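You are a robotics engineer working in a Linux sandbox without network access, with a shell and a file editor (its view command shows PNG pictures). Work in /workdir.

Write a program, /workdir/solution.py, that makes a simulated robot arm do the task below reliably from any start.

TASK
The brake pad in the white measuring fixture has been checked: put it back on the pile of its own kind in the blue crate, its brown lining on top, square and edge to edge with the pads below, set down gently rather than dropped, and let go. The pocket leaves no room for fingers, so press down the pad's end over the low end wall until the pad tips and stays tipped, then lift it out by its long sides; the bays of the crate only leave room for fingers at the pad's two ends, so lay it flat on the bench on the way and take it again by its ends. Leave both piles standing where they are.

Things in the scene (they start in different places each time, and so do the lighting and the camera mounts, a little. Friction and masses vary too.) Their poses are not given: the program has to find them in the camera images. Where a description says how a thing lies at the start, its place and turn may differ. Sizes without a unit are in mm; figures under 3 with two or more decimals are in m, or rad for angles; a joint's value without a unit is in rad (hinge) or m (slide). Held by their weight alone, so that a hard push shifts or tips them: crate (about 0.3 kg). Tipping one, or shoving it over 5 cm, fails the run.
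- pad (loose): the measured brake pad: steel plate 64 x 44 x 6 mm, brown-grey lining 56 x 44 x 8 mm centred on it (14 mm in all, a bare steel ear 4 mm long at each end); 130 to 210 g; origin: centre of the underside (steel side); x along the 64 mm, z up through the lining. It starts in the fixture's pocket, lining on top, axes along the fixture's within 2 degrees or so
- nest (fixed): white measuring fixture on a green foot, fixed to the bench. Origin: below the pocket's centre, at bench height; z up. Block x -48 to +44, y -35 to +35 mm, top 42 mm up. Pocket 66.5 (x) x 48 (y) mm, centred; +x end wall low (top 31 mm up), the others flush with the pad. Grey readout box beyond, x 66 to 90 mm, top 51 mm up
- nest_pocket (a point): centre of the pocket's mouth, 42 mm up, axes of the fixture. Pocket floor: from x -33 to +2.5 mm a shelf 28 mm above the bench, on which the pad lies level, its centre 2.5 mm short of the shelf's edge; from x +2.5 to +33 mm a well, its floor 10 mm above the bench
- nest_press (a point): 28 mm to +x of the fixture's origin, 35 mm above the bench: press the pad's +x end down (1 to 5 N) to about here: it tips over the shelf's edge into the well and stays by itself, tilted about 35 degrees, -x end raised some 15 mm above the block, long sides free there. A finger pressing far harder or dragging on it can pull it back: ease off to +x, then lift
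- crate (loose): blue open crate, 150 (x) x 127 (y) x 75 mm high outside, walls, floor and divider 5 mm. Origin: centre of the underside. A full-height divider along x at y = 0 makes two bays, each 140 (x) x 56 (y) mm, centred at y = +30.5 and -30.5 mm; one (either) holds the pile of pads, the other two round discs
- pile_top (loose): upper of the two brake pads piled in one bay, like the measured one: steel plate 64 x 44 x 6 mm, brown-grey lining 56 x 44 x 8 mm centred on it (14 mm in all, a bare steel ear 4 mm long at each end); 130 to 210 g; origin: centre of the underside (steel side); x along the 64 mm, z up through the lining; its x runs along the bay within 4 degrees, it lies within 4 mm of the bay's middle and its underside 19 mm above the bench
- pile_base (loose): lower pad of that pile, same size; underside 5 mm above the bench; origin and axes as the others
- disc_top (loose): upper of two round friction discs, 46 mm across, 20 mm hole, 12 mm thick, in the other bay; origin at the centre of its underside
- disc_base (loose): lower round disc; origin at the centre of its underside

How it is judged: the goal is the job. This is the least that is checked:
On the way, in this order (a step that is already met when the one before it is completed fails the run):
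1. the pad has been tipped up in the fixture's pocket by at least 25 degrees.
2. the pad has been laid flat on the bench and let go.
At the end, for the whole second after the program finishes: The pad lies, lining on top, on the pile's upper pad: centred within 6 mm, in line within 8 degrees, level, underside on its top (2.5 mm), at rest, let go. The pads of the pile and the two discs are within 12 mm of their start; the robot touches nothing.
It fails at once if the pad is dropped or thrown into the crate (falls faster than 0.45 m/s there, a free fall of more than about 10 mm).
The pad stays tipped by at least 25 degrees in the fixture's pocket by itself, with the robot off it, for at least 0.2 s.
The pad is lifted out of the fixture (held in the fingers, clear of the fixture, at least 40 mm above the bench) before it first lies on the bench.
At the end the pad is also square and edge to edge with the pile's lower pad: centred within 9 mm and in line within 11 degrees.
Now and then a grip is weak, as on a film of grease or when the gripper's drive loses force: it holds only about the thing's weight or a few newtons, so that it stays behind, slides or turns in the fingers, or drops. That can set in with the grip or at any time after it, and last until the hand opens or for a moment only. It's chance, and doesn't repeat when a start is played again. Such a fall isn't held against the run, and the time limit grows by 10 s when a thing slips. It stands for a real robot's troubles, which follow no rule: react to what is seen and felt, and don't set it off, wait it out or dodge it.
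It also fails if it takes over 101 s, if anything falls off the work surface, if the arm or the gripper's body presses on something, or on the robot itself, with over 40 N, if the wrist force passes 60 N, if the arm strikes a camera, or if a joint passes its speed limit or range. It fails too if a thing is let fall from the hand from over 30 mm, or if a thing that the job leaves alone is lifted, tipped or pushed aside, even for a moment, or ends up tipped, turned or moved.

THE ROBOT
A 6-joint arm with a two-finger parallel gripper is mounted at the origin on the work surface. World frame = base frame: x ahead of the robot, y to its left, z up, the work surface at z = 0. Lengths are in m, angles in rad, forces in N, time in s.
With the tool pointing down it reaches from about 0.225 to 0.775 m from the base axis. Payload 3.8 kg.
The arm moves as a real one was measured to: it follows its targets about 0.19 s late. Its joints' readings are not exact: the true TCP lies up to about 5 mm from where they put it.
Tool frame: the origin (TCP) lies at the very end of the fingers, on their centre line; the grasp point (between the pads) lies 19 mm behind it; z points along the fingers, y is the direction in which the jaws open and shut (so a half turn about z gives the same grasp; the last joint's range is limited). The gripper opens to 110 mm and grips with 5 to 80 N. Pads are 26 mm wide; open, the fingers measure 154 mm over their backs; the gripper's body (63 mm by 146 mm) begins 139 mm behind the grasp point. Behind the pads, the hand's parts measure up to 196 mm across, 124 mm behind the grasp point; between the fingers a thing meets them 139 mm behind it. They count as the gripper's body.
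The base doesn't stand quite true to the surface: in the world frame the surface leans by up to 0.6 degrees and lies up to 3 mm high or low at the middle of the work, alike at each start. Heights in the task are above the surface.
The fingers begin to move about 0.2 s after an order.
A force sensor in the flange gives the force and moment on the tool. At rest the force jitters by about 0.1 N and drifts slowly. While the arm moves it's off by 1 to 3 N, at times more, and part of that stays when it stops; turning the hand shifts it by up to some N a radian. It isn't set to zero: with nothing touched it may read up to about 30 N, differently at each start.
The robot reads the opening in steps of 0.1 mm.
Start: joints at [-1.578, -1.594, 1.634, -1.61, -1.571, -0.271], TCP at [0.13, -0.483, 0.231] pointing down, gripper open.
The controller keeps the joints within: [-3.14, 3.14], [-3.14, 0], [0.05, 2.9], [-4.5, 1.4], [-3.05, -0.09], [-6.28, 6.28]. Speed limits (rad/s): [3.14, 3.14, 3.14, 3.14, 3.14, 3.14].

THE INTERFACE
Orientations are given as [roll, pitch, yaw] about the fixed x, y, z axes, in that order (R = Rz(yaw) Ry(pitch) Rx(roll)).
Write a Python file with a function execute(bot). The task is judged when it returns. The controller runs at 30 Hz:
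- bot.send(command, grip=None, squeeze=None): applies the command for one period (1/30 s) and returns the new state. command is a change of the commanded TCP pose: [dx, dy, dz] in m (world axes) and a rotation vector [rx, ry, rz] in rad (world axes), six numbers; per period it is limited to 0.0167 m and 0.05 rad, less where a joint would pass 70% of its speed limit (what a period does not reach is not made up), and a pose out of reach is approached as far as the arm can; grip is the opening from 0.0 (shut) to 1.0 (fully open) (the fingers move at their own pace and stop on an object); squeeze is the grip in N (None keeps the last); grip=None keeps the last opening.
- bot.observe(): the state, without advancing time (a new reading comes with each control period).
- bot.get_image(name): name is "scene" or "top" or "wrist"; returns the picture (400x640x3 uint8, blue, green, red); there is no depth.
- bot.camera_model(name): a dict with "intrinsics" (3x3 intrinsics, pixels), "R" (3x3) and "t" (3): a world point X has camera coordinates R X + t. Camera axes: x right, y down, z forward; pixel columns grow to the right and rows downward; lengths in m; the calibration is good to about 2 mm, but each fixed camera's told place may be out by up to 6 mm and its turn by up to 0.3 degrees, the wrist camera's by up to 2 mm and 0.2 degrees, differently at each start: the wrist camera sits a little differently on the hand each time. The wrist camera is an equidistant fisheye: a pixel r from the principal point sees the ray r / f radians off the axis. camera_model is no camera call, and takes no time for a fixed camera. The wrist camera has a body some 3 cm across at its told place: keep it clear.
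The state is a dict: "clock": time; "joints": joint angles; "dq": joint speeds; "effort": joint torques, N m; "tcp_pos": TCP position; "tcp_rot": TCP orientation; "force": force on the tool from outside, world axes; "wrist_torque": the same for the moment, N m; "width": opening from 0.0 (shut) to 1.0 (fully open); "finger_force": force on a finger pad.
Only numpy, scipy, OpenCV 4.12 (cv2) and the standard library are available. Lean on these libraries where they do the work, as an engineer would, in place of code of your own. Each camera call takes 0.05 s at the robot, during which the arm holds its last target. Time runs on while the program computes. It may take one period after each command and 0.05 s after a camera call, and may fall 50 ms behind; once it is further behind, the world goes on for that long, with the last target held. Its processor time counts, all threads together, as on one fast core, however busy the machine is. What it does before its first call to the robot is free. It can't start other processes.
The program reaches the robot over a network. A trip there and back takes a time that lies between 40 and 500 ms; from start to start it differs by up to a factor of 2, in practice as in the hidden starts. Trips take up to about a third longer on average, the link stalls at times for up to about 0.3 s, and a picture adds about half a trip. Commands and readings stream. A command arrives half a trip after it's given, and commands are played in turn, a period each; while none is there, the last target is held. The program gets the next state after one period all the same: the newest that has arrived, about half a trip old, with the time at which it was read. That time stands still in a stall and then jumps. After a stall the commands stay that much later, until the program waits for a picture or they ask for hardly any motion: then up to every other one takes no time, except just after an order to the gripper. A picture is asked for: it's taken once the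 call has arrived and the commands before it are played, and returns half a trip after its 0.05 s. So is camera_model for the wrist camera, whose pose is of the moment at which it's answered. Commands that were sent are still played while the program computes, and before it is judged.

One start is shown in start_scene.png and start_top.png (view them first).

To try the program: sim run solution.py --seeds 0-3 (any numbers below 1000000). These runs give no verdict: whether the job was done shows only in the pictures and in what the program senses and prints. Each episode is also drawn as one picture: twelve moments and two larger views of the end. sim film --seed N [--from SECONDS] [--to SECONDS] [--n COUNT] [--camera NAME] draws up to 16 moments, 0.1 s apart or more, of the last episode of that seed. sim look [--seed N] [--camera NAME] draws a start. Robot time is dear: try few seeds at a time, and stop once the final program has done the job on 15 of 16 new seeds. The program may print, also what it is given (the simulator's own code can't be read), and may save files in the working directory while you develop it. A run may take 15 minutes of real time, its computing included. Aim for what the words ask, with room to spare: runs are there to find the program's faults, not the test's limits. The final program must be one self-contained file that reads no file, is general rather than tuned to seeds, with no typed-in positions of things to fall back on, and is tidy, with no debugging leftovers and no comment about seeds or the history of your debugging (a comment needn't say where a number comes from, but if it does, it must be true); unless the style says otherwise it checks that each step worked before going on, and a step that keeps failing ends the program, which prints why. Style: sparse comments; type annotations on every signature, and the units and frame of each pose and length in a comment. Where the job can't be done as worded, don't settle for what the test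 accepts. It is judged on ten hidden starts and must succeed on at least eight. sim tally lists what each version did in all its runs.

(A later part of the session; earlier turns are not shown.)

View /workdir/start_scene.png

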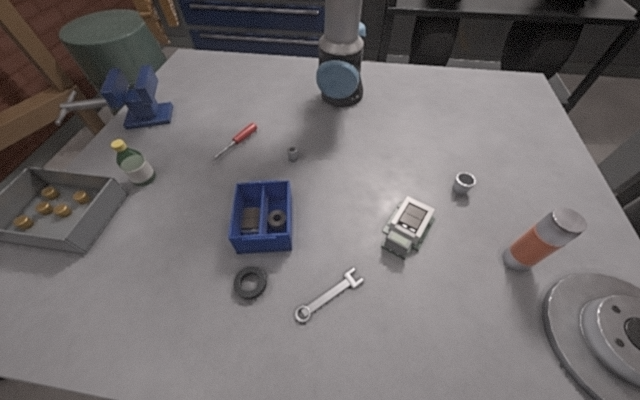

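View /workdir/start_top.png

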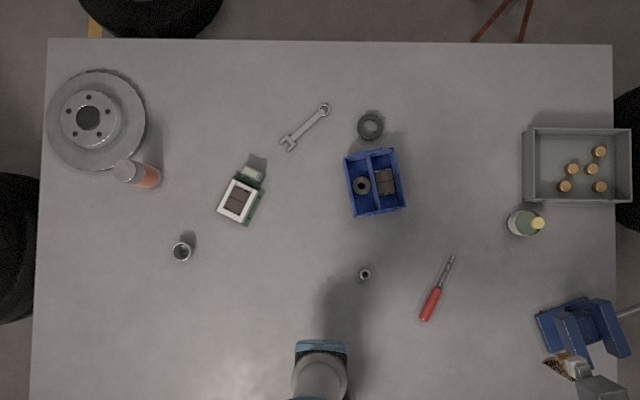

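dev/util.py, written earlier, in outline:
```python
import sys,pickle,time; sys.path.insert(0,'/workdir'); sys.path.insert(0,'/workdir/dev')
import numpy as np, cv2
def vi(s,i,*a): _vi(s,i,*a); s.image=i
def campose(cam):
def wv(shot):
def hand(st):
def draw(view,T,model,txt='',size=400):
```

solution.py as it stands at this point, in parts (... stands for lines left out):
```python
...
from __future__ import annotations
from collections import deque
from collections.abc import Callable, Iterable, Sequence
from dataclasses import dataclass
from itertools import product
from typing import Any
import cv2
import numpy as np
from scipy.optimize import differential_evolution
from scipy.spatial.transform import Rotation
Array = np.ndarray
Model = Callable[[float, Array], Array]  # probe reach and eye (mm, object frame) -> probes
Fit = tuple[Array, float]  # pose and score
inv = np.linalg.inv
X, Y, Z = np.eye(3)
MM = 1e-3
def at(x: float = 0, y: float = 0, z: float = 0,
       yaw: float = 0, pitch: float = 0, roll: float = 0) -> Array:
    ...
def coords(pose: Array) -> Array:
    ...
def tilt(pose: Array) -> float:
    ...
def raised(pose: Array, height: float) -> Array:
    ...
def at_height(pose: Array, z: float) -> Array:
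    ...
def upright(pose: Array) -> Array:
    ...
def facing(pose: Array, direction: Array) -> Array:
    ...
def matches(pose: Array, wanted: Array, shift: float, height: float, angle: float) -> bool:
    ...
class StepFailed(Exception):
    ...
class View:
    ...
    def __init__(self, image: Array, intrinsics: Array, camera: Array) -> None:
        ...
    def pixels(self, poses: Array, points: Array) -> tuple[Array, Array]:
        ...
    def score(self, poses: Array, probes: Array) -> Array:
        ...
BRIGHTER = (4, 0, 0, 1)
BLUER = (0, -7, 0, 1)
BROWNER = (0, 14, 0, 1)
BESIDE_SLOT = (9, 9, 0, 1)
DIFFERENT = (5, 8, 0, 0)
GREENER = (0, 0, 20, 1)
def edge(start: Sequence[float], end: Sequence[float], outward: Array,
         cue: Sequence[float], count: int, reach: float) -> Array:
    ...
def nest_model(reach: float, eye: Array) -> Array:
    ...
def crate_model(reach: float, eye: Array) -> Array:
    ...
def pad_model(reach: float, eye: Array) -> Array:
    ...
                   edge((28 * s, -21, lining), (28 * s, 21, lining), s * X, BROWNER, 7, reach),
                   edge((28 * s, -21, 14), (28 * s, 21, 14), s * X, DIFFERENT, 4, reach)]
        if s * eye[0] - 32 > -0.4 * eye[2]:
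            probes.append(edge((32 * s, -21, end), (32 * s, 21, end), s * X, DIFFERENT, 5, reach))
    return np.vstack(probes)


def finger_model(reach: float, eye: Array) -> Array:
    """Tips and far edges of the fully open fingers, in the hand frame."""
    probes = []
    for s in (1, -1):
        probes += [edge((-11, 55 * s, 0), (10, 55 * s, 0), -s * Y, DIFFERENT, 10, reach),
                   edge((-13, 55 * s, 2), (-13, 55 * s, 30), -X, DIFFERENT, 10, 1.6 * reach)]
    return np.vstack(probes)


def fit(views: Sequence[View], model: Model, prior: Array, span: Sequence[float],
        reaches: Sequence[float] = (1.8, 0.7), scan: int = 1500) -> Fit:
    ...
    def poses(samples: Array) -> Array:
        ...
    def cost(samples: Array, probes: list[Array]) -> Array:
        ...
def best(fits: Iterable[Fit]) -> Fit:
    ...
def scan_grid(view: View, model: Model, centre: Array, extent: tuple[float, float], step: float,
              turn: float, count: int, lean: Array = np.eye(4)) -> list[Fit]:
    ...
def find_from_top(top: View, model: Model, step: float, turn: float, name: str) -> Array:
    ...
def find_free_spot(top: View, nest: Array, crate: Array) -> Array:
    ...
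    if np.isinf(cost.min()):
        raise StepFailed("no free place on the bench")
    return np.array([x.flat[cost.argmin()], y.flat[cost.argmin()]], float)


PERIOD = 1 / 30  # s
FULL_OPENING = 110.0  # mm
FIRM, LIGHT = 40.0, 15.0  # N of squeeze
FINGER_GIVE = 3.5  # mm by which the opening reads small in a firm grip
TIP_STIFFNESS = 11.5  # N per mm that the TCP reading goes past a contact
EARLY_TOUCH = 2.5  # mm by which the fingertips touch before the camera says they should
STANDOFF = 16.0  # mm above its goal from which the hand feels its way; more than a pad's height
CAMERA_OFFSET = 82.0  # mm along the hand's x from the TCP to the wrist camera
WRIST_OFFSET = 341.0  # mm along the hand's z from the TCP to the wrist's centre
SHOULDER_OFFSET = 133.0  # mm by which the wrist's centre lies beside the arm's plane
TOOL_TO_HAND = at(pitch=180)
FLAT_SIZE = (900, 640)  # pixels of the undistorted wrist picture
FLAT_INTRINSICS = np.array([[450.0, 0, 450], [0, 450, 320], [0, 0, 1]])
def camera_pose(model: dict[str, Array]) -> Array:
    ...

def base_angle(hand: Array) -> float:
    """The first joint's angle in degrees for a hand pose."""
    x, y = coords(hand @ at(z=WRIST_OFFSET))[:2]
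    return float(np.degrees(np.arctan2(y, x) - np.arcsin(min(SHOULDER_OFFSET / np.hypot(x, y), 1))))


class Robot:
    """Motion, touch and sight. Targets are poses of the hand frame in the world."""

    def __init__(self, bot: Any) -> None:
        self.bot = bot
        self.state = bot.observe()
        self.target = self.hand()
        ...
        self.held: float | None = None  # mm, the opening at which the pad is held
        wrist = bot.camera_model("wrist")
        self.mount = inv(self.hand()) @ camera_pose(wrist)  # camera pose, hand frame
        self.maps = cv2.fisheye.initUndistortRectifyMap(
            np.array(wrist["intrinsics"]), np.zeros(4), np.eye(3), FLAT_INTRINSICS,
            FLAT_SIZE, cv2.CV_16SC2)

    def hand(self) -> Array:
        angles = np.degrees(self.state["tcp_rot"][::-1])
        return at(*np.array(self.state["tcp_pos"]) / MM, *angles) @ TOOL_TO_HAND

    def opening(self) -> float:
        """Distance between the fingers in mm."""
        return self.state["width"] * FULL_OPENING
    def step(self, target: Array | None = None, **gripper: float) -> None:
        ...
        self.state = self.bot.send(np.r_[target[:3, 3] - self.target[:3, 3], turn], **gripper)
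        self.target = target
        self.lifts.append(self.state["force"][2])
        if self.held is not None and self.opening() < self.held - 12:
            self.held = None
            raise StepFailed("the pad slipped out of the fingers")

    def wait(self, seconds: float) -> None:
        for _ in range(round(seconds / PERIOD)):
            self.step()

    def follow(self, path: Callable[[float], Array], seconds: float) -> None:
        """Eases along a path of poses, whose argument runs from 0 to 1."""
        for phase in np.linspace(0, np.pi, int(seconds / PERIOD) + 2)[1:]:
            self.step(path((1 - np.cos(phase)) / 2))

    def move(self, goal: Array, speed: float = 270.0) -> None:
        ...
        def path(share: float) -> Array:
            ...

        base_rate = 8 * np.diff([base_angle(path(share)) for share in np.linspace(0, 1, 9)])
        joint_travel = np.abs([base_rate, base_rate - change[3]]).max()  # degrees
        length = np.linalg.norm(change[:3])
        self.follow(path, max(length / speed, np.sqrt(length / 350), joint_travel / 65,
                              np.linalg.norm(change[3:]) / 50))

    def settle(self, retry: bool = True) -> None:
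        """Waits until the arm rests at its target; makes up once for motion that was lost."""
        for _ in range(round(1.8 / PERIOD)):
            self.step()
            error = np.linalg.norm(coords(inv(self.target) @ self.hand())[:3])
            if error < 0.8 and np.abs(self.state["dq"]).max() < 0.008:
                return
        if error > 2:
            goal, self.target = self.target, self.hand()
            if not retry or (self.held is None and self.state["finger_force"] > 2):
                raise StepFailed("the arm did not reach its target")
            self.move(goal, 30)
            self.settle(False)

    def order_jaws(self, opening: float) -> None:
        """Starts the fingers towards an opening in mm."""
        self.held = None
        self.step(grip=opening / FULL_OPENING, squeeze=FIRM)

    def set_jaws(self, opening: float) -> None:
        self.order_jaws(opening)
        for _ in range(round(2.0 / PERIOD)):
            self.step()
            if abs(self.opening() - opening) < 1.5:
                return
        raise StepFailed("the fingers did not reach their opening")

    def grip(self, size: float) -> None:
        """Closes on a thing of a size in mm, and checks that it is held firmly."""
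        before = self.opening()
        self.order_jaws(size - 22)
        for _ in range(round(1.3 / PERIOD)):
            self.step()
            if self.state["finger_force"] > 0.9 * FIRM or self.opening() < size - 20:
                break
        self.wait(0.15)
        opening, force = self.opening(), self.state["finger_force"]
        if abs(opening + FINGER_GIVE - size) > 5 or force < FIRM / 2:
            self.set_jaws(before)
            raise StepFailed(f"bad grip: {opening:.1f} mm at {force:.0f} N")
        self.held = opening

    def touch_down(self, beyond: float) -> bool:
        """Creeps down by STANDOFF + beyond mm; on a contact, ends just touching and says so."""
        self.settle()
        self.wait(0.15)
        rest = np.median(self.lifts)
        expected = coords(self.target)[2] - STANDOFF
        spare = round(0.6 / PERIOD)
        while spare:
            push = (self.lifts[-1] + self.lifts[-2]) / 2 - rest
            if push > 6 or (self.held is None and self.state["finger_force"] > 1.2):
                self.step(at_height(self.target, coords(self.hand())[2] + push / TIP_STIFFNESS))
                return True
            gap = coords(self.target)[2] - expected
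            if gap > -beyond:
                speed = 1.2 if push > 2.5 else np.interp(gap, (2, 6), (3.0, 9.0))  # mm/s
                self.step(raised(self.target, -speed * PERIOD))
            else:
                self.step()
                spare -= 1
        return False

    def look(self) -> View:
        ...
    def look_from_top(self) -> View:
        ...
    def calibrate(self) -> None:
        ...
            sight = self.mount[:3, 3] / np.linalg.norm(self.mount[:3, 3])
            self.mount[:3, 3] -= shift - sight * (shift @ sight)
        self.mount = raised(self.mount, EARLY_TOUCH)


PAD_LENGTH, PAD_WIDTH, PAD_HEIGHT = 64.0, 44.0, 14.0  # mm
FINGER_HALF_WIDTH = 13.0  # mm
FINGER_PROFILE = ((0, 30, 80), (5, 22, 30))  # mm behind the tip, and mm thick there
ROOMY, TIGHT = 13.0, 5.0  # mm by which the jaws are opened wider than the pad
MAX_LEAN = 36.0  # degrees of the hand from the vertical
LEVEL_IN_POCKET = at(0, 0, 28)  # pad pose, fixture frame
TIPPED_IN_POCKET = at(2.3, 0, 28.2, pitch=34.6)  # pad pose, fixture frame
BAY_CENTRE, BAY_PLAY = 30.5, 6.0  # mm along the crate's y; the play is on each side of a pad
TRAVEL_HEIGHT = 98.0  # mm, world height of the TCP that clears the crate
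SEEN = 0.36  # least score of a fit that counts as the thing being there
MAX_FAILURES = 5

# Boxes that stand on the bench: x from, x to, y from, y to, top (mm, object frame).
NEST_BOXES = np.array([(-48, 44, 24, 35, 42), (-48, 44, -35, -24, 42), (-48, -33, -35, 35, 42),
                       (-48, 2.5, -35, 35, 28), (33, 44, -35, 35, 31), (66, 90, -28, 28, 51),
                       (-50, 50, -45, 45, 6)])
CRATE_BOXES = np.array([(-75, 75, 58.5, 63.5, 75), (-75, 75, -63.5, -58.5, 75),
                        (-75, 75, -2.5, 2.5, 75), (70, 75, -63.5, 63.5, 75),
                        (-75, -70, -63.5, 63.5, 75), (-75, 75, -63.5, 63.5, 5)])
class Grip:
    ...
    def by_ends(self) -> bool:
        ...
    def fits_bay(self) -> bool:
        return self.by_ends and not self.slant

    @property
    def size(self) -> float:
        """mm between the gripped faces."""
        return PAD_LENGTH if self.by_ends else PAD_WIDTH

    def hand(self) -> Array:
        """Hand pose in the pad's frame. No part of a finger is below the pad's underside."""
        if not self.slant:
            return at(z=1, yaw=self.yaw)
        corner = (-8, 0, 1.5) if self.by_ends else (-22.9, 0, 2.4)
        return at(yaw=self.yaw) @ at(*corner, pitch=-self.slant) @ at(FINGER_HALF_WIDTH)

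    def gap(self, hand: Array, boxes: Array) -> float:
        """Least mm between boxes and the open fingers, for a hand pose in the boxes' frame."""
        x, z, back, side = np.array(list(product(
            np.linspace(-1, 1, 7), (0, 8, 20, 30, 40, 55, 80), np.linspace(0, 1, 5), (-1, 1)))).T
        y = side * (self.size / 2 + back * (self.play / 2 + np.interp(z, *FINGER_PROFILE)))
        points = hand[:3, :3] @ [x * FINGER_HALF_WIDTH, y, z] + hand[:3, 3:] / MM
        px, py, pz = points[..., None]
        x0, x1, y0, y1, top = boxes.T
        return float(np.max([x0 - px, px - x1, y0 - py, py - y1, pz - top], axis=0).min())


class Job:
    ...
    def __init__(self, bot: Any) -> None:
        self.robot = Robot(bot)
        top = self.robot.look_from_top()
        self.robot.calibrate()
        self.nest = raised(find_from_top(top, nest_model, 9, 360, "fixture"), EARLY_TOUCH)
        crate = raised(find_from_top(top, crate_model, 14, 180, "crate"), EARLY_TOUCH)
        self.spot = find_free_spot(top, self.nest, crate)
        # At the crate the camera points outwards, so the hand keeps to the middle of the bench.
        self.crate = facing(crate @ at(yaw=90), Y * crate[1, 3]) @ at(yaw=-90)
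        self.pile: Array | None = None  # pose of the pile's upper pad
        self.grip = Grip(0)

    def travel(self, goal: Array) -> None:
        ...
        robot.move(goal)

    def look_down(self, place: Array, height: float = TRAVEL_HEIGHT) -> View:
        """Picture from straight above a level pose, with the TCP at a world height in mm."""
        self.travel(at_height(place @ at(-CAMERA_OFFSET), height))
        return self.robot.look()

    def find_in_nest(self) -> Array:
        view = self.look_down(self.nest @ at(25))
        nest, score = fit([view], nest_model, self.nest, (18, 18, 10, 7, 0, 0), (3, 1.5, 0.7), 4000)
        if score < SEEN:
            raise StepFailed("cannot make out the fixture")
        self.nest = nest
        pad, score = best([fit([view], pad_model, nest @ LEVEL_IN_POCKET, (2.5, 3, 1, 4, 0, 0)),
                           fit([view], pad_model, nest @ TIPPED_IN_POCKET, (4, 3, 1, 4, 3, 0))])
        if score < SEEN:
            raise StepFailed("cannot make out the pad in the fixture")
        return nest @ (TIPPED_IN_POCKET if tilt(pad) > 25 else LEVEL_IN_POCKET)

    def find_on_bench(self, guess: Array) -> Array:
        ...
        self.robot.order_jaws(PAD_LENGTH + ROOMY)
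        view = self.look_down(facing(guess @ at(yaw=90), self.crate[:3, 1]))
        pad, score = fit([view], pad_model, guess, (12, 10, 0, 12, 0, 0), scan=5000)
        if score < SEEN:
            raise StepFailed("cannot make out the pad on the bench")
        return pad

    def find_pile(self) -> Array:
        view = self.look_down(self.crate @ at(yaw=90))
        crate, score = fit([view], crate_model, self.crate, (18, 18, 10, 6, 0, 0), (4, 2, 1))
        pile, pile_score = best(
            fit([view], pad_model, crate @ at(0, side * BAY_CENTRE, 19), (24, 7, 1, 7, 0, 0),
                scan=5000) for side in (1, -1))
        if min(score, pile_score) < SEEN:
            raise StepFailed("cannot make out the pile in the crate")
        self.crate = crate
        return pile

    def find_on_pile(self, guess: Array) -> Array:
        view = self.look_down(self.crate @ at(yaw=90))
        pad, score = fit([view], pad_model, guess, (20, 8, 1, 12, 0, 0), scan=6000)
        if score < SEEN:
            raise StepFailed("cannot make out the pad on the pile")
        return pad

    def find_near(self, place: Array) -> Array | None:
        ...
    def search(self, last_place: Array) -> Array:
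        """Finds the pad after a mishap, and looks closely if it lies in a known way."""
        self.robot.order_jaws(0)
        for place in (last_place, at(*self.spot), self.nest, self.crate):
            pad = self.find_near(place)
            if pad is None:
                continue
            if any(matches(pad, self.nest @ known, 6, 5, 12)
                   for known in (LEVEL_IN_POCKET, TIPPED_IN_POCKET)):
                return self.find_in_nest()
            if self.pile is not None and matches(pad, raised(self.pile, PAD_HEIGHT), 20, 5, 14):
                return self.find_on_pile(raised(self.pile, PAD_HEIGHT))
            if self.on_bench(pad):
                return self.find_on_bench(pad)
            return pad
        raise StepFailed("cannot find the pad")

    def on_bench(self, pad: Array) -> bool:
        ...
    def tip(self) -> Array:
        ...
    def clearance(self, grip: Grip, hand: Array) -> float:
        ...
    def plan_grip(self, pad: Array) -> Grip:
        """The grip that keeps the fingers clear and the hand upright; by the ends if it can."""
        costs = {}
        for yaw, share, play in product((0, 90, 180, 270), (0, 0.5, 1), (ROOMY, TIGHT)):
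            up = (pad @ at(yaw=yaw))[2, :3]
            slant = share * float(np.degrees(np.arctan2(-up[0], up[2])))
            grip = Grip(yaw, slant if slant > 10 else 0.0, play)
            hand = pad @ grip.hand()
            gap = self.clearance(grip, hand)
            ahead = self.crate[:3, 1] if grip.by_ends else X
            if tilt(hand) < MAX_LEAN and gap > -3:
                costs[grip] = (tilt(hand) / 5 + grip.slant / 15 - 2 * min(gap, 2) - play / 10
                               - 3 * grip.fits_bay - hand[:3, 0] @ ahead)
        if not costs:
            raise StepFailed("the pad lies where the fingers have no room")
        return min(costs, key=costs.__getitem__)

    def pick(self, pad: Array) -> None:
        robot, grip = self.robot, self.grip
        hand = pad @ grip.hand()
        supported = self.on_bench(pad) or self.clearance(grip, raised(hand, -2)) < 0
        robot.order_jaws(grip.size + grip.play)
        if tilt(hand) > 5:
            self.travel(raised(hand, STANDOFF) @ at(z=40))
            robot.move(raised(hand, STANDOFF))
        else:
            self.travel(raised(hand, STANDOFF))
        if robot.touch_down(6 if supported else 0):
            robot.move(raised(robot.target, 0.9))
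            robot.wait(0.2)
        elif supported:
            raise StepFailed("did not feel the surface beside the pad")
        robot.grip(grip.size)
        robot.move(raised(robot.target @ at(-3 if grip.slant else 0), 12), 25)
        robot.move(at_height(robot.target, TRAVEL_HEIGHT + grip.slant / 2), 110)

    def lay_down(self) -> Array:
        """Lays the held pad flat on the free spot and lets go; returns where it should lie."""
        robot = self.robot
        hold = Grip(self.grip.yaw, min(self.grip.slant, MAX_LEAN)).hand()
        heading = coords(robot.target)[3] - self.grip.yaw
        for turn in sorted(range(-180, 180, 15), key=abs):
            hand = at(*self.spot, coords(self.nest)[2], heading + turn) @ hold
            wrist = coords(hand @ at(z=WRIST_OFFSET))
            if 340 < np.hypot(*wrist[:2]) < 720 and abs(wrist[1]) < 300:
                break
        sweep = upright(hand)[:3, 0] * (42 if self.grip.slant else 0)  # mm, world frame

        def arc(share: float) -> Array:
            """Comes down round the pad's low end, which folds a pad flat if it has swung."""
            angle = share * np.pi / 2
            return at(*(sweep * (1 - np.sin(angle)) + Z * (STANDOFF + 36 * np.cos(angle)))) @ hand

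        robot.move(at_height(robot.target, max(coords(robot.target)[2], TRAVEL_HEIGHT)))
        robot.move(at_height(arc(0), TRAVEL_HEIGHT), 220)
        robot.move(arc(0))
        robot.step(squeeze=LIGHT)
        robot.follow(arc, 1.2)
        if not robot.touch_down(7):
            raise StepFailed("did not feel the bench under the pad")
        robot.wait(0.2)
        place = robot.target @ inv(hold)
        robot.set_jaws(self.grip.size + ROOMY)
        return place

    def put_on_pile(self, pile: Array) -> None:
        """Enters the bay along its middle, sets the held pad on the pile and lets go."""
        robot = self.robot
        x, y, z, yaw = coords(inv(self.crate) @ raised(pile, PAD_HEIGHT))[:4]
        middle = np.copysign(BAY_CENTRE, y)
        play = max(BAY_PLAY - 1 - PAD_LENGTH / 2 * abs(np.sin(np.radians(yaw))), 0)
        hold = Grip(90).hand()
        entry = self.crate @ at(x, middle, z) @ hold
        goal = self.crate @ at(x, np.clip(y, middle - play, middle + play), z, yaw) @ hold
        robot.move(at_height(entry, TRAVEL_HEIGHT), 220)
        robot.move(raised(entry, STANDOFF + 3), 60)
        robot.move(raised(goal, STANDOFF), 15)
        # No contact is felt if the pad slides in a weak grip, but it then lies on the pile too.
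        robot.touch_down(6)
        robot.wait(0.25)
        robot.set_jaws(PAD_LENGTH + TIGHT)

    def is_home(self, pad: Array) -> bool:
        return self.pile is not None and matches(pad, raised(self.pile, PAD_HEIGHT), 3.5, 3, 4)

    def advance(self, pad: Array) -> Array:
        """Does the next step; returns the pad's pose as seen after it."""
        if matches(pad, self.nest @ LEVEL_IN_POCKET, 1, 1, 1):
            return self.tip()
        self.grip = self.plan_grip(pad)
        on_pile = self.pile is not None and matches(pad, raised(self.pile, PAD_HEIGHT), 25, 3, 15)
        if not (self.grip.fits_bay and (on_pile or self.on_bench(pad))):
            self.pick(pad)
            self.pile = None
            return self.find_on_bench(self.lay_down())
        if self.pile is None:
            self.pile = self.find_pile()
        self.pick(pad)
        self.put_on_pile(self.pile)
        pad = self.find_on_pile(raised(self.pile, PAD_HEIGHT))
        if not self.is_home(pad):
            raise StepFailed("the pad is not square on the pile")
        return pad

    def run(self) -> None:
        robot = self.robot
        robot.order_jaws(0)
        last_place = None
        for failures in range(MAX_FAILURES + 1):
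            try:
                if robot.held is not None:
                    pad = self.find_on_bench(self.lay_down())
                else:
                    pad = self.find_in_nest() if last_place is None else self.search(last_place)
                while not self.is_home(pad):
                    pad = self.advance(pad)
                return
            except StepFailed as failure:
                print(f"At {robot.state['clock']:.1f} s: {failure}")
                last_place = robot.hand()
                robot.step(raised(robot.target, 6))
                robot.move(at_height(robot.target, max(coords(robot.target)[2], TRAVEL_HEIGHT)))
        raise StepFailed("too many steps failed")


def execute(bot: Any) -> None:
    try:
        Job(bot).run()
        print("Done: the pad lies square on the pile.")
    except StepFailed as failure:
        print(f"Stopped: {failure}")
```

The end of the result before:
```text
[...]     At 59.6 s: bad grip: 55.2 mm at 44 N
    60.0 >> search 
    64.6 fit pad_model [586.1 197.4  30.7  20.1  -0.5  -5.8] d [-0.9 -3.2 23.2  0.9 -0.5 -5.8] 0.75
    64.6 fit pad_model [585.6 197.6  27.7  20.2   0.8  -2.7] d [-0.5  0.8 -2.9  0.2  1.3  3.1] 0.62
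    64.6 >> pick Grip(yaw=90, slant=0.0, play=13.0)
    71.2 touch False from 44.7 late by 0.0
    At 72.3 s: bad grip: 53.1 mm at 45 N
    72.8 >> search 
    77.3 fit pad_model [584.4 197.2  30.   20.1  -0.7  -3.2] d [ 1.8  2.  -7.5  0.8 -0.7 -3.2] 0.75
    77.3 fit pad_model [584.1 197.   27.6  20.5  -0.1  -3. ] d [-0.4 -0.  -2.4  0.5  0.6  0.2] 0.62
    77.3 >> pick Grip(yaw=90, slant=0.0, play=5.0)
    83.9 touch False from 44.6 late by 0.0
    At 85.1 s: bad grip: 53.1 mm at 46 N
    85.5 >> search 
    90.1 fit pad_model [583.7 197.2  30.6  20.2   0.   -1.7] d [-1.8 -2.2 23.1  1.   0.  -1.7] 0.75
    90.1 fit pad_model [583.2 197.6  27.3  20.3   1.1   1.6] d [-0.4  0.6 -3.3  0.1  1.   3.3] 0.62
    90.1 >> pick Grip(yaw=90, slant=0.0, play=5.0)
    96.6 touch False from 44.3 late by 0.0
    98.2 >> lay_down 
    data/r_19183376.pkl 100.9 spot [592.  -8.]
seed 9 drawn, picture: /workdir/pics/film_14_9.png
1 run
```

```bash
cd /workdir; sim film --seed 9 --from 17.6 --to 19.1 --n 16 --camera wrist; python3 - <<'E'
import sys; sys.path.insert(0,'dev')
from util import *
o=[]
for f,ids in (('18936030',(4,5)),('18997985',(4,5)),('19183376',(4,5))):
    L=pickle.load(open(f'data/r_{f}.pkl','rb'))
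    for i in ids: o.append(cv2.resize(L['views'][i][0][60:460,250:650],None,fx=1.5,fy=1.5))
sheet([o[0],o[2],o[4],o[1],o[3],o[5]],3)
L=pickle.load(open('data/r_18997985.pkl','rb')); N=L['job']['nest']
for st,T,h in L['states'][-24::2]: print(round(st['clock'],2),coords(inv(N)@hand(st)),round(st['width']*110,1),round(st['finger_force'],1),st['force'])
E
```

View /workdir/m.png

```text
picture: /workdir/pics/part_0_9.png
28.14 [ 10.4  -1.2  33.8 -90.    2.5  -2.1] 77.0 1.2 [1.  0.7 6.4]
28.19 [ 10.4  -1.2  33.7 -90.    2.5  -2.1] 77.0 1.4 [1.4 0.4 6.8]
28.27 [ 10.5  -1.2  33.5 -90.    2.5  -2. ] 77.0 1.6 [1.7 1.  7. ]
28.33 [ 10.5  -1.2  33.4 -90.    2.5  -2. ] 77.0 1.7 [1.6 0.8 7.1]
28.41 [ 10.6  -1.2  33.2 -90.    2.5  -2. ] 77.0 1.9 [1.8 1.1 7.7]
28.47 [ 10.6  -1.2  33.1 -90.    2.5  -2. ] 77.0 2.0 [2.2 0.6 7.3]
28.54 [ 10.5  -1.2  33.7 -90.    2.5  -2. ] 77.0 1.0 [2.  1.2 3.3]
28.61 [ 10.3  -1.2  34.2 -90.    2.5  -2.1] 77.0 0.6 [0.9 0.7 3.9]
28.67 [ 10.2  -1.2  34.5 -90.    2.5  -2.1] 77.0 0.4 [0.5 0.8 3.8]
28.74 [ 10.2  -1.2  34.8 -90.    2.5  -2.1] 77.0 0.3 [0.1 0.4 3.6]
28.81 [ 10.2  -1.2  34.9 -90.    2.5  -2.1] 74.0 0.0 [-0.5  0.3  3.4]
28.83 [ 10.1  -1.2  34.9 -90.    2.5  -2.1] 67.9 0.0 [-0.4  0.4  3.7]
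```

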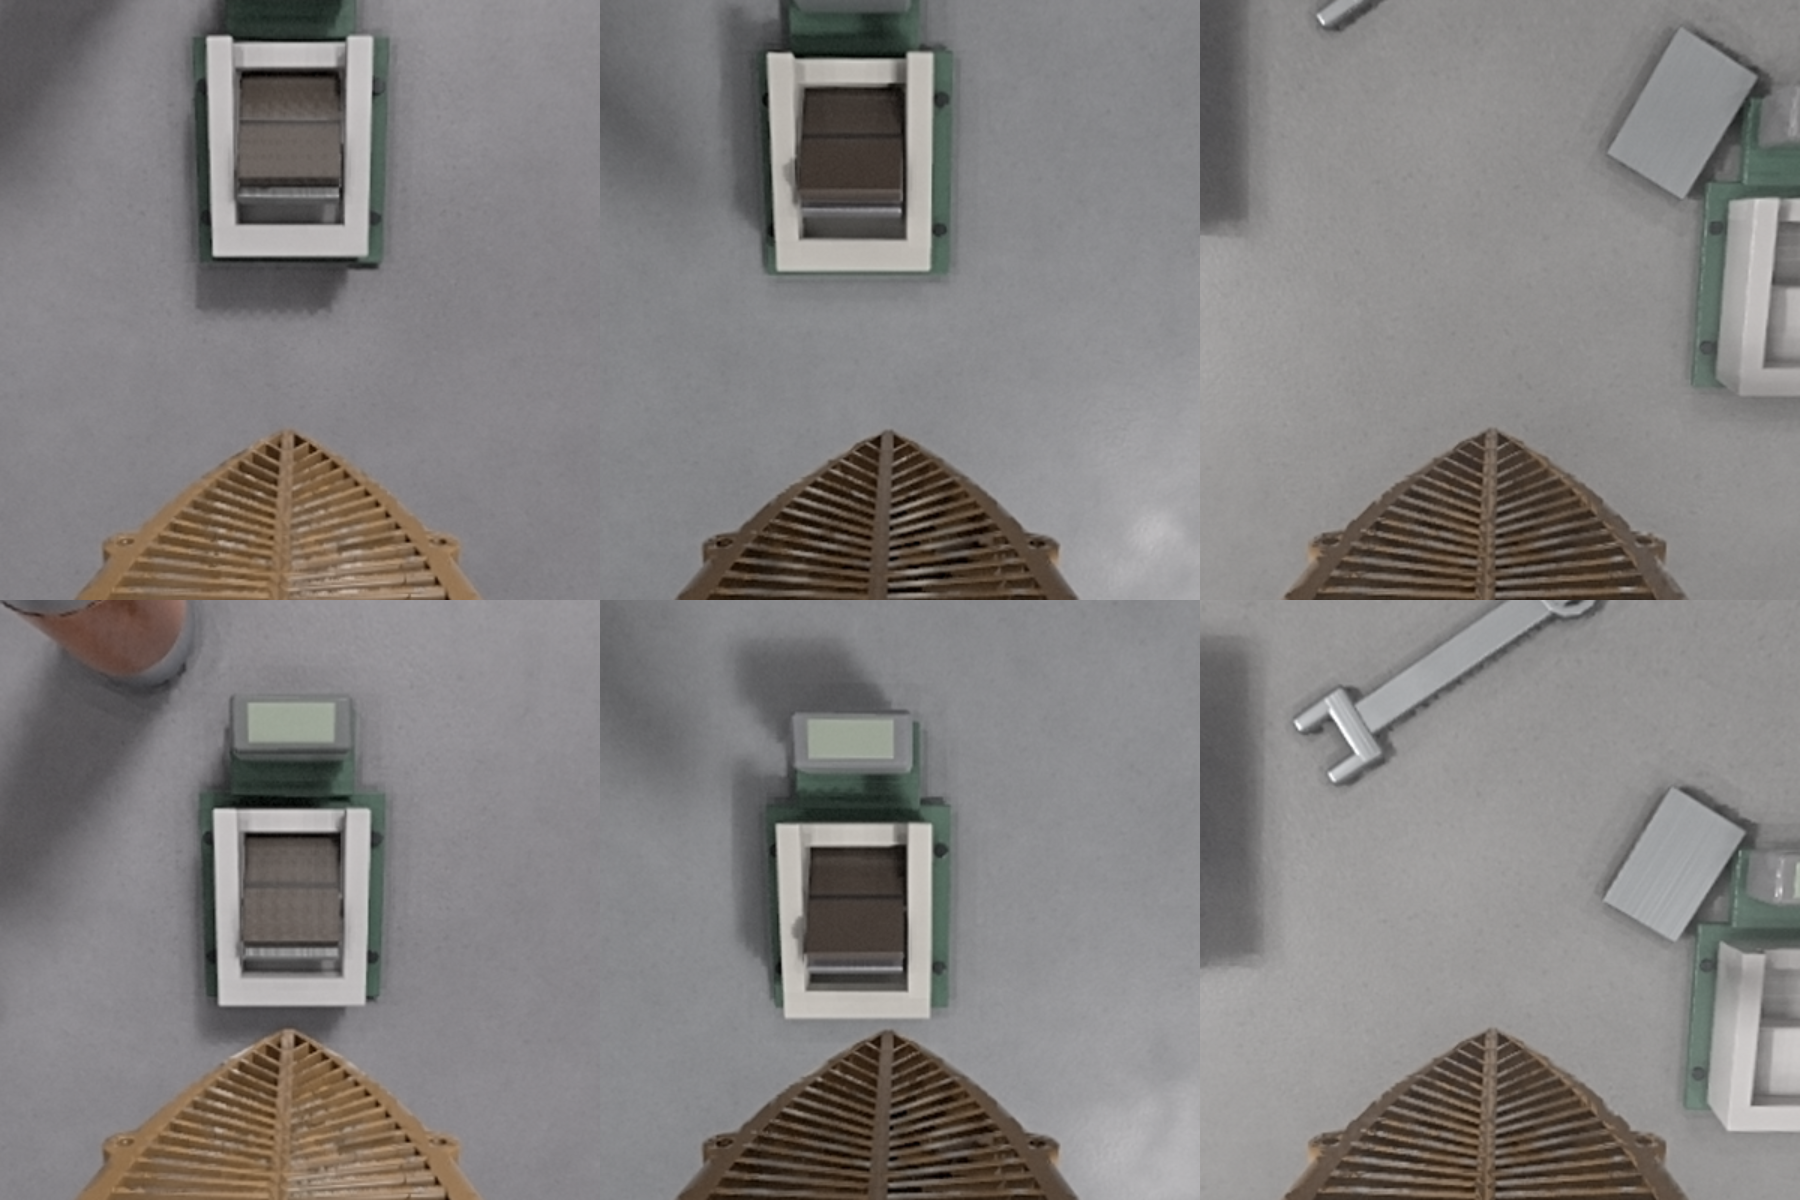

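```bash
cd /workdir; python3 - <<'E'
s=open('solution.py').read()
def rep(a,b):
    global s
    assert s.count(a)==1,(s.count(a),a)
    s=s.replace(a,b)
def between(a,b,new):
    global s
    i=s.index(a); j=s.index(b,i); s=s[:i]+new+s[j:]
rep("def finger_model",'''def back_model(reach: float, eye: Array) -> Array:
    """The plain steel back of a pad that lies face down."""
    probes = []
    for s in (1, -1):
        probes += [edge((-31, 22 * s, 0), (31, 22 * s, 0), s * Y, DIFFERENT, 14, reach),
                   edge((32 * s, -21, 0), (32 * s, 21, 0), s * X, DIFFERENT, 12, reach)]
    return np.vstack(probes)


def finger_model''')
rep("FIRM, LIGHT = 40.0, 15.0  # N of squeeze","FIRM, LIGHT = 40.0, 12.0  # N of squeeze")
rep("FINGER_GIVE = 3.5  # mm by which the opening reads small in a firm grip\n","")
between("    def wait(self","    def follow",'''    def wait(self, seconds: float, until: Callable[[], bool] = lambda: False) -> bool:
        """Holds still for a time, or until a condition is met; says whether it was."""
        for _ in range(round(seconds / PERIOD)):
            self.step()
            if until():
                return True
        return False

''')
between("    def settle(","    def order_jaws",'''    def settle(self, retry: bool = True) -> None:
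        """Waits until the arm rests at its target; makes up once for motion that was lost."""
        def error() -> float:
            return float(np.linalg.norm(coords(inv(self.target) @ self.hand())[:3]))  # mm

        self.wait(1.8, lambda: error() < 0.8 and np.abs(self.state["dq"]).max() < 0.008)
        if error() > 2:
            goal, self.target = self.target, self.hand()
            if not retry or (self.held is None and self.state["finger_force"] > 2):
                raise StepFailed("the arm did not reach its target")
            self.move(goal, 30)
            self.settle(False)

''')
between("    def set_jaws(","    def touch_down",'''    def set_jaws(self, opening: float) -> None:
        self.order_jaws(opening)
        if not self.wait(2.0, lambda: abs(self.opening() - opening) < 1.5):
            raise StepFailed("the fingers did not reach their opening")

    def grip(self, size: float) -> None:
        """Closes lightly, and then firmly if what it feels is the given size in mm."""
        opening, force = self.opening(), np.array(self.state["force"])
        for squeeze in (LIGHT, FIRM):
            self.step(grip=(size - 22) / FULL_OPENING, squeeze=squeeze)
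            pressing = self.wait(1.3, lambda: self.state["finger_force"] > 0.85 * squeeze)
            self.wait(0.1)
            sideways = np.linalg.norm(self.state["force"] - force)
            if not pressing or not -6 < self.opening() - size < 4 or sideways > 14:
                failure = f"bad grip: {self.opening():.1f} mm, {self.state['finger_force']:.0f} N"
                self.set_jaws(opening)
                raise StepFailed(failure)
        self.held = self.opening()

''')
rep("self.step(grip=opening / FULL_OPENING, squeeze=FIRM)","self.step(grip=opening / FULL_OPENING, squeeze=LIGHT)")
rep("class Robot:",'''def in_reach(hand: Array) -> bool:
    """Whether a leaning hand keeps the wrist off the base and over the middle of the bench."""
    x, y = coords(hand @ at(z=WRIST_OFFSET))[:2]
    return tilt(hand) < 15 or (330 < np.hypot(x, y) < 830 and abs(y) < 320)


class Robot:''')
rep("FINGER_PROFILE = ((0, 30, 80), (5, 22, 30))","FINGER_PROFILE = ((0, 30, 140), (5, 22, 43))")
rep("MAX_LEAN = 36.0  # degrees of the hand from the vertical","MAX_LEAN = 45.0  # degrees of the hand from the vertical")
between("    def hand(self) -> Array:\n        \"\"\"Hand pose in the pad","    def gap(",'''    @property
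    def final_slant(self) -> float:
        """The slant in degrees at which no finger reaches far below the pad's underside."""
        return 0.0 if self.by_ends or self.slant > 100 else min(self.slant, 36.0)

    def hand(self, slant: float | None = None) -> Array:
        """Hand pose in the pad's frame; with a slant, once the pad has turned to it in the grip."""
        if not self.slant:
            return at(z=1, yaw=self.yaw)
        # The middle of the contact: x and z in mm, in the turned pad's frame and in the hand's.
        if self.slant > 100:
            on_pad, on_finger = ((-12, 3) if self.by_ends else (-19, 5)), (8, 5)
        else:
            on_pad, on_finger = ((-15, 3), (0, 5)) if self.by_ends else ((-18.6, 10.6), (-5, 4.5))
        pivot = at(yaw=self.yaw) @ at(on_pad[0], 0, on_pad[1])
        turned = at(pitch=-(self.slant if slant is None else slant))
        return pivot @ turned @ at(-on_finger[0], 0, -on_finger[1])

    def hand_at(self, place: Array, rise: float, slant: float) -> Array:
        """Hand pose for a pad hinged up by rise degrees from a place, about its far edge."""
        hinge = at(yaw=self.yaw) @ at((PAD_WIDTH if self.by_ends else PAD_LENGTH) / 2)
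        return place @ hinge @ at(pitch=rise) @ inv(hinge) @ self.hand(slant)

''')
rep("np.linspace(-1, 1, 7), (0, 8, 20, 30, 40, 55, 80), np.linspace(0, 1, 5), (-1, 1)))).T","np.linspace(-1, 1, 7), np.arange(0, 141, 10), np.linspace(0, 1, 5), (-1, 1)))).T")
rep('''        self.pile: Array | None = None  # pose of the pile's upper pad
        self.grip = Grip(0)
''','''        self.robot.order_jaws(0)
        self.pile = self.find_pile()  # pose of the pile's upper pad
        self.pile_in_doubt = False
        self.grip = Grip(0)

    @property
    def home(self) -> Array:
        """Where the pad belongs."""
        return raised(self.pile, PAD_HEIGHT)

    @property
    def bench(self) -> float:
        """World height of the bench in mm."""
        return float(coords(self.nest)[2] + coords(self.crate)[2]) / 2
''')
between("    def find_in_nest","    def find_pile",'''    def fit_in_pocket(self, views: Sequence[View]) -> Fit:
        return best([fit(views, pad_model, self.nest @ LEVEL_IN_POCKET, (2.5, 3, 1, 4, 0, 0)),
                     fit(views, pad_model, self.nest @ TIPPED_IN_POCKET, (4, 3, 1, 4, 3, 0))])

    def find_in_nest(self) -> Array:
        view = self.look_down(self.nest @ at(25))
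        nest, score = fit([view], nest_model, self.nest, (18, 18, 10, 7, 0, 0), (3, 1.5, 0.7), 4000)
        if score < SEEN:
            raise StepFailed("cannot make out the fixture")
        self.nest = nest
        pad, score = self.fit_in_pocket([view])
        if score < SEEN:
            raise StepFailed("cannot make out the pad in the fixture")
        return nest @ (TIPPED_IN_POCKET if tilt(pad) > 25 else LEVEL_IN_POCKET)

    def find_on_bench(self, guess: Array) -> Array:
        guess = at_height(upright(guess), self.bench)
        view = self.look_down(facing(guess @ at(yaw=90), self.crate[:3, 1]))
        pad, score = fit([view], pad_model, guess, (12, 10, 0, 12, 0, 0), scan=5000)
        if score < SEEN:
            raise StepFailed("cannot make out the pad on the bench")
        return pad

''')
between("    def find_on_pile","    def tip(",'''    def find_on_pile(self) -> Array:
        view = self.look_down(self.crate @ at(yaw=90))
        pad, score = fit([view], pad_model, self.home, (20, 8, 1, 12, 0, 0), scan=6000)
        if score < SEEN:
            raise StepFailed("cannot make out the pad on the pile")
        return pad

    def on_bench(self, pad: Array) -> bool:
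        """Whether the pad lies flat on the bench, either side up."""
        centre = coords(pad @ at(z=PAD_HEIGHT / 2))[2]
        return not 8 < tilt(pad) < 172 and centre < self.bench + PAD_HEIGHT

    def is_pile(self, pad: Array) -> bool:
        return matches(pad, self.pile, 12, 9, 20)

    def fit_on_bench(self, views: Sequence[View], centre: Array, model: Model, side: Array) -> Fit:
        """Best fit of a pad lying near a place, posed on the bench's plane as given by side."""
        return best(fit(views, model, guess, (7, 7, 0, 12, 0, 0), scan=600) for guess, _ in
                    scan_grid(views[0], model, centre, SEARCH_EXTENT, 4.5, 180, 3, side))

    def fit_askew(self, views: Sequence[View], centre: Array) -> Fit:
        """Best fit of a pad with its lining in sight that lies anyhow near a place."""
        guesses = []
        for lean, turn in ((at(), 180), (at(pitch=40), 360), (at(roll=40), 360)):
            found = [guess for z in (10, 40) for guess in scan_grid(
                views[0], pad_model, raised(centre, z), SEARCH_EXTENT, 6, turn, 2, lean)]
            guesses += sorted(found, key=lambda item: -item[1])[:2]
        fits = [fit(views, pad_model, guess, (14, 14, 30, 14, 28, 28), (3, 1.5), 2500)
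                for guess, _ in guesses]
        rough, _ = best([item for item in fits if not self.is_pile(item[0])] or fits)
        pad, score = fit(views, pad_model, rough, (3, 3, 5, 4, 8, 8), (1.2, 0.7), 500)
        return pad, 0.0 if self.is_pile(pad) else score

    def find_near(self, place: Array) -> Array | None:
        """The pad's pose if it lies near a place. The likely ways to lie are tried first."""
        thing = min(self.nest, self.crate, key=lambda pose: np.linalg.norm((pose - place)[:2, 3]))
        close = np.linalg.norm((thing - place)[:2, 3]) < 130 * MM
        centre = at_height(upright(facing(thing, X)), self.bench)
        centre[:2, 3] = place[:2, 3]
        views = [self.look_down(centre @ at(x), SEARCH_HEIGHT) for x in (-20, 55)]
        if close and thing is self.nest and self.fit_in_pocket(views)[1] > SEEN:
            return self.find_in_nest()
        if close and thing is self.crate:
            pad, score = best(fit(views, pad_model, guess, (20, 8, 2, 12, 0, 0), scan=4000)
                              for guess in (self.pile, self.home))
            if score > SURE and not self.is_pile(pad):
                return self.find_on_pile()
        pad, score = self.fit_on_bench(views, centre, pad_model, at())
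        if score > SEEN and self.clearance(Grip(0), pad) > -5 and not self.in_crate(pad):
            return self.find_on_bench(pad)
        pad, score = self.fit_on_bench(views, centre, back_model, at(z=PAD_HEIGHT, roll=180))
        if score > SEEN and not self.in_crate(pad):
            return pad
        views.append(self.look_down(centre @ at(20, -np.copysign(50, place[1, 3])), SEARCH_HEIGHT))
        pad, score = self.fit_askew(views, centre)
        return pad if score > SEEN else None

    def in_crate(self, pad: Array) -> bool:
        return bool(np.all(np.abs(coords(inv(self.crate) @ pad)[:2]) < (80, 68)))

    def search(self, last_place: Array) -> Array:
        self.robot.order_jaws(0)
        for place in (last_place, at(*self.spot), self.nest, self.crate):
            pad = self.find_near(place)
            if pad is not None:
                return pad
        raise StepFailed("cannot find the pad")

''')
rep("SEEN = 0.36  # least score of a fit that counts as the thing being there\n","SEARCH_HEIGHT = 140.0  # mm, world height of the TCP\nSEARCH_EXTENT = (75.0, 115.0)  # mm to each side, along the hand's x and y\nSEEN, SURE = 0.36, 0.5  # least scores of a fit: as a rule, and against the crate's blue\n")
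between("        costs = {}","    def pick(",'''        costs = {}
        for yaw, play in product((0, 90, 180, 270), (ROOMY, TIGHT)):
            up = (pad @ at(yaw=yaw))[2, :3]
            slope = float(np.degrees(np.arctan2(-up[0], up[2])) + 90) % 360 - 90
            for slant in (slope - MAX_LEAN,) if slope > 150 else (0, slope / 2, slope):
                grip = Grip(yaw, slant if slant > 10 else 0.0, play)
                hand = pad @ grip.hand()
                gap = self.clearance(grip, hand)
                ahead = self.crate[:3, 1] if grip.by_ends else X
                if tilt(hand) < MAX_LEAN + 3 and in_reach(hand) and gap > -2:
                    costs[grip] = (tilt(hand) / 5 + grip.slant / 15 - 2 * min(gap, 2) - play / 10
                                   + grip.by_ends * (3 if grip.slant else -3) - hand[:3, 0] @ ahead)
        if not costs:
            raise StepFailed("the pad lies where the fingers have no room")
        return min(costs, key=costs.__getitem__)

''')
rep("supported = self.on_bench(pad) or self.clearance(grip, raised(hand, -2)) < 0","supported = ((self.on_bench(pad) and not grip.slant)\n                     or self.clearance(grip, raised(hand, -2)) < 0)")
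rep("TRAVEL_HEIGHT + grip.slant / 2), 110)","TRAVEL_HEIGHT + min(grip.slant / 2, 40)), 110)")
between("    def lay_down","    def put_on_pile",'''    def lay_down(self) -> Array:
        """Lays the held pad flat on the free spot, lets go, and checks how it lies."""
        robot, grip = self.robot, self.grip
        rest = grip.final_slant
        rise = max(grip.slant - MAX_LEAN, 0) if grip.slant > rest else 0  # degrees
        heading = coords(robot.target)[3] - grip.yaw
        places = [at(*self.spot, self.bench, heading + turn)
                  for turn in sorted(range(-180, 180, 15), key=abs)]
        place = max(places, key=lambda pose: in_reach(grip.hand_at(pose, rise, grip.slant)))
        robot.move(at_height(robot.target, max(coords(robot.target)[2], TRAVEL_HEIGHT)))
        if grip.slant > rest:
            self.fold(place, rise)
        else:
            # Coming down round the far edge also flattens a pad that has swung in a weak grip.
            def arc(share: float) -> Array:
                swing = 55 * (1 - share) if grip.slant else 0
                return raised(grip.hand_at(place, swing, rest + swing), STANDOFF)

            robot.move(at_height(arc(0), TRAVEL_HEIGHT), 220)
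            robot.move(arc(0), 150)
            robot.step(squeeze=LIGHT)
            robot.follow(arc, 1.2)
        if not robot.touch_down(7):
            raise StepFailed("did not feel the bench under the pad")
        robot.wait(0.2)
        robot.set_jaws(grip.size + ROOMY)
        return self.find_on_bench(place)

    def fold(self, place: Array, rise: float) -> None:
        """Stands a steeply held pad on its far edge, and hinges it down until nearly flat."""
        robot, grip = self.robot, self.grip
        standing = raised(grip.hand_at(place, rise, grip.slant), STANDOFF)
        robot.move(at_height(standing, max(coords(robot.target)[2], coords(standing)[2])), 220)
        robot.move(standing, 100)
        if not robot.touch_down(8):
            raise StepFailed("did not feel the bench under the pad's edge")
        pressed = raised(place, coords(robot.target)[2] - coords(standing)[2] + STANDOFF - 1)
        last = 26 if grip.by_ends else 18  # degrees of rise that leave the hand STANDOFF up

        def arc(share: float) -> Array:
            return grip.hand_at(pressed, rise + share * (last - rise),
                                grip.slant + share * (grip.final_slant + last - grip.slant))

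        robot.step(squeeze=LIGHT / 2)
        robot.wait(0.3)
        robot.follow(arc, 3.0)

''')
rep("def put_on_pile(self, pile: Array) -> None:","def put_on_pile(self) -> Array:")
rep("coords(inv(self.crate) @ raised(pile, PAD_HEIGHT))","coords(inv(self.crate) @ self.home)")
between("        robot.set_jaws(PAD_LENGTH + TIGHT)","def execute",'''        robot.set_jaws(PAD_LENGTH + TIGHT)
        pad = self.find_on_pile()
        if not self.is_home(pad):
            raise StepFailed("the pad is not square on the pile")
        return pad

    def is_home(self, pad: Array) -> bool:
        return matches(pad, self.home, 3.5, 3, 4)

    def advance(self, pad: Array) -> Array:
        """Does the next step; returns the pad's pose as seen after it."""
        if matches(pad, self.nest @ LEVEL_IN_POCKET, 1, 1, 1):
            return self.tip()
        self.grip = self.plan_grip(pad)
        if self.grip.fits_bay and (self.on_bench(pad) or matches(pad, self.home, 25, 3, 15)):
            if self.pile_in_doubt and self.on_bench(pad):
                self.pile, self.pile_in_doubt = self.find_pile(), False
            self.pick(pad)
            self.pile_in_doubt = True
            return self.put_on_pile()
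        self.pick(pad)
        return self.lay_down()

    def run(self) -> None:
        robot = self.robot
        last_place = None
        for _ in range(MAX_FAILURES + 1):
            try:
                if robot.held is not None:
                    pad = self.lay_down()
                else:
                    pad = self.find_in_nest() if last_place is None else self.search(last_place)
                while not self.is_home(pad):
                    pad = self.advance(pad)
                return
            except StepFailed as failure:
                print(f"At {robot.state['clock']:.1f} s: {failure}")
                last_place = robot.hand()
                robot.step(raised(robot.target, 6))
                robot.move(at_height(robot.target, max(coords(robot.target)[2], TRAVEL_HEIGHT)))
        raise StepFailed("too many steps failed")


''')
s=s.replace("self.clearance(Grip(0), pad) > -5 and ","")
open('solution.py','w').write(s)
E
cat > dev/t8.py <<'E'
from util import *
import solution
o=[]
for f,ids in (('18936030',(4,5)),('18936030',(6,7)),('18936030',(11,12)),('18997985',(4,5)),('19183376',(4,5)),('19183376',(6,7)),('19183376',(8,9)),('19183376',(10,11))):
    L=pickle.load(open(f'data/r_{f}.pkl','rb')); V=[View(*L['views'][i][:3]) for i in ids]
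    j=Job.__new__(Job); j.nest=L['job']['nest']; j.crate=L['job']['crate']; j.pile=L['job'].get('pile',at(585,199,24,20) if f=='19183376' else at())
    c=at_height(L['views'][ids[0]][4]@at(82+25),j.bench)
    print(f,ids)
    for n,m,fn in (('pocket',pad_model,lambda:j.fit_in_pocket(V)),('bench',pad_model,lambda:j.fit_on_bench(V,c,pad_model,at())),('back',back_model,lambda:j.fit_on_bench(V,c,back_model,at(z=14,roll=180))),('askew',pad_model,lambda:j.fit_askew(V,c)),('pile',pad_model,lambda:fit(V,pad_model,j.pile,(20,8,2,12,0,0),scan=4000)),('home',pad_model,lambda:fit(V,pad_model,j.home,(20,8,2,12,0,0),scan=4000))):
        t=time.process_time(); T,s=fn(); print('  ',n,round(s,2),coords(inv(j.nest)@T),round(time.process_time()-t,2))
        if n=='back' and s>.36: o.append(draw(V[0],T,m)); 
        if n=='back' and f=='19183376' and ids[0]==4: print(j.plan_grip(T))
print(j.plan_grip(j.nest@TIPPED_IN_POCKET),coords(TIPPED_IN_POCKET@j.plan_grip(j.nest@TIPPED_IN_POCKET).hand()))
E
OMP_NUM_THREADS=1 python3 dev/t8.py
```

```text
18936030 (4, 5)
   pocket 0.39 [ 2.1 -1.8 29.5 -0.7 32.1 -0.4] 0.23
   bench 0.23 [11.4 23.6 -0.  85.1  0.   0. ] 0.32
   back 0.54 [  10.3    6.4   14.    90.8    0.  -180. ] 0.22
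   askew 0.39 [ 2.   2.7 30.5  3.2 32.2  4.7] 2.45
   pile 0.03 [-410.5 -458.3   17.7  139.3    0.     0. ] 0.19
   home 0.01 [-410.5 -458.3   31.7  143.8    0.     0. ] 0.21
18936030 (6, 7)
   pocket 0.4 [ 1.9  1.2 28.4 -0.7 33.3 -0.4] 0.32
   bench 0.29 [14.7  0.  -0.   0.5 -0.   0. ] 0.48
   back 0.51 [ 12.6   6.7  14.   90.7  -0.  180. ] 0.31
   askew 0.4 [ 1.9  1.  28.6 -0.7 33.4 -1.1] 2.76
   pile 0.03 [-427.6 -442.2   19.8  141.7    0.     0. ] 0.2
   home 0.03 [-412.6 -458.4   31.9  130.8    0.     0. ] 0.21
18936030 (11, 12)
   pocket 0.02 [ 3.9  1.6 27.4 -0.7 37.6 -0.4] 0.36
   bench 0.39 [-238.8 -275.2   -0.     5.     0.     0. ] 0.4
   back 0.4 [-379.9 -403.3   14.    45.8   -0.  -180. ] 0.34
   askew 0.38 [-240.1 -276.3    1.8 -175.6   -4.4    4.2] 2.79
   pile 0.54 [-431.9 -449.5   21.2  132.2    0.     0. ] 0.17
   home 0.47 [-427.7 -446.    31.7  132.1    0.     0. ] 0.17
18997985 (4, 5)
   pocket 0.45 [ 2.1 -1.8 29.4 -0.  36.5 -0. ] 0.29
   bench 0.27 [13.5  5.4 -1.3  1.7 -0.   0. ] 0.48
   back 0.53 [  9.7   8.1  12.7  90.3  -0.  180. ] 0.28
   askew 0.45 [ 2.2 -0.9 31.7  1.7 36.2  2.8] 2.28
   pile 0.03 [-416.6 -131.1   -7.1  -18.7    0.     0. ] 0.19
   home 0.02 [-450.5 -119.7   10.5  -23.7    0.     0. ] 0.18
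19183376 (4, 5)
   pocket 0.14 [ 0.9  1.5 28.  -0.  31.6 -0. ] 0.33
   bench 0.23 [79.9 35.8 -1.2 60.1 -0.  -0. ] 0.35
   back 0.58 [ 83.3  60.8  12.8 150.5   0.  180. ] 0.2
Grip(yaw=270, slant=134.99790238816422, play=13.0)
   askew 0.26 [23.3 14.9 21.4 90.6 12.5 -1.4] 1.68
   pile 0.28 [107.3 357.5  20.   -3.8   0.    0. ] 0.12
   home 0.26 [106.3 361.1  31.2  -4.6   0.    0. ] 0.11
19183376 (6, 7)
   pocket 0.11 [-1.6  1.9 29.6  4.9 35.   2.8] 0.21
   bench 0.2 [ 55.   77.5  -1.2 149.8   0.   -0. ] 0.28
   back 0.58 [ 83.6  60.9  12.8 150.4   0.  180. ] 0.18
   askew 0.23 [79.  41.  11.3 55.3 -1.9 17.2] 1.83
   pile 0.26 [108.4 364.9  21.2  -0.7   0.    0. ] 0.11
   home 0.23 [106.9 360.5  31.2  -1.3   0.    0. ] 0.11
19183376 (8, 9)
   pocket 0.16 [ 2.1  2.6 29.  -0.   0.   0. ] 0.29
   bench 0.19 [ 5.1 16.9 -1.2  0.3 -0.   0. ] 0.41
   back 0.42 [ 25.8  -5.6  12.8  90.   -0.  180. ] 0.27
   askew 0.24 [ 4.2  3.1 13.9 -0.1  1.9 -1.9] 2.08
   pile 0.04 [122.7 360.4  21.2  -0.    0.    0. ] 0.12
   home 0.05 [119.1 356.8  35.2  -0.    0.    0. ] 0.12
19183376 (10, 11)
   pocket 0.08 [ 2.1 -2.9 29.5 -3.5 35.8 -2. ] 0.2
   bench 0.38 [106.3 352.9  -1.2  -3.   -0.    0. ] 0.25
   back 0.5 [ 109.6  352.7   12.8   -3.1   -0.  -180. ] 0.19
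   askew 0.0 [110.4 355.6  23.3  -2.5  -0.1  -3.4] 1.59
   pile 0.59 [110.3 355.9  21.2  -2.6   0.    0. ] 0.1
   home 0.53 [110.8 356.8  31.2  -2.8   0.    0. ] 0.15
Grip(yaw=0, slant=34.599999999999994, play=13.0) [-2.  0. 43.  0.  0.  0.]
```

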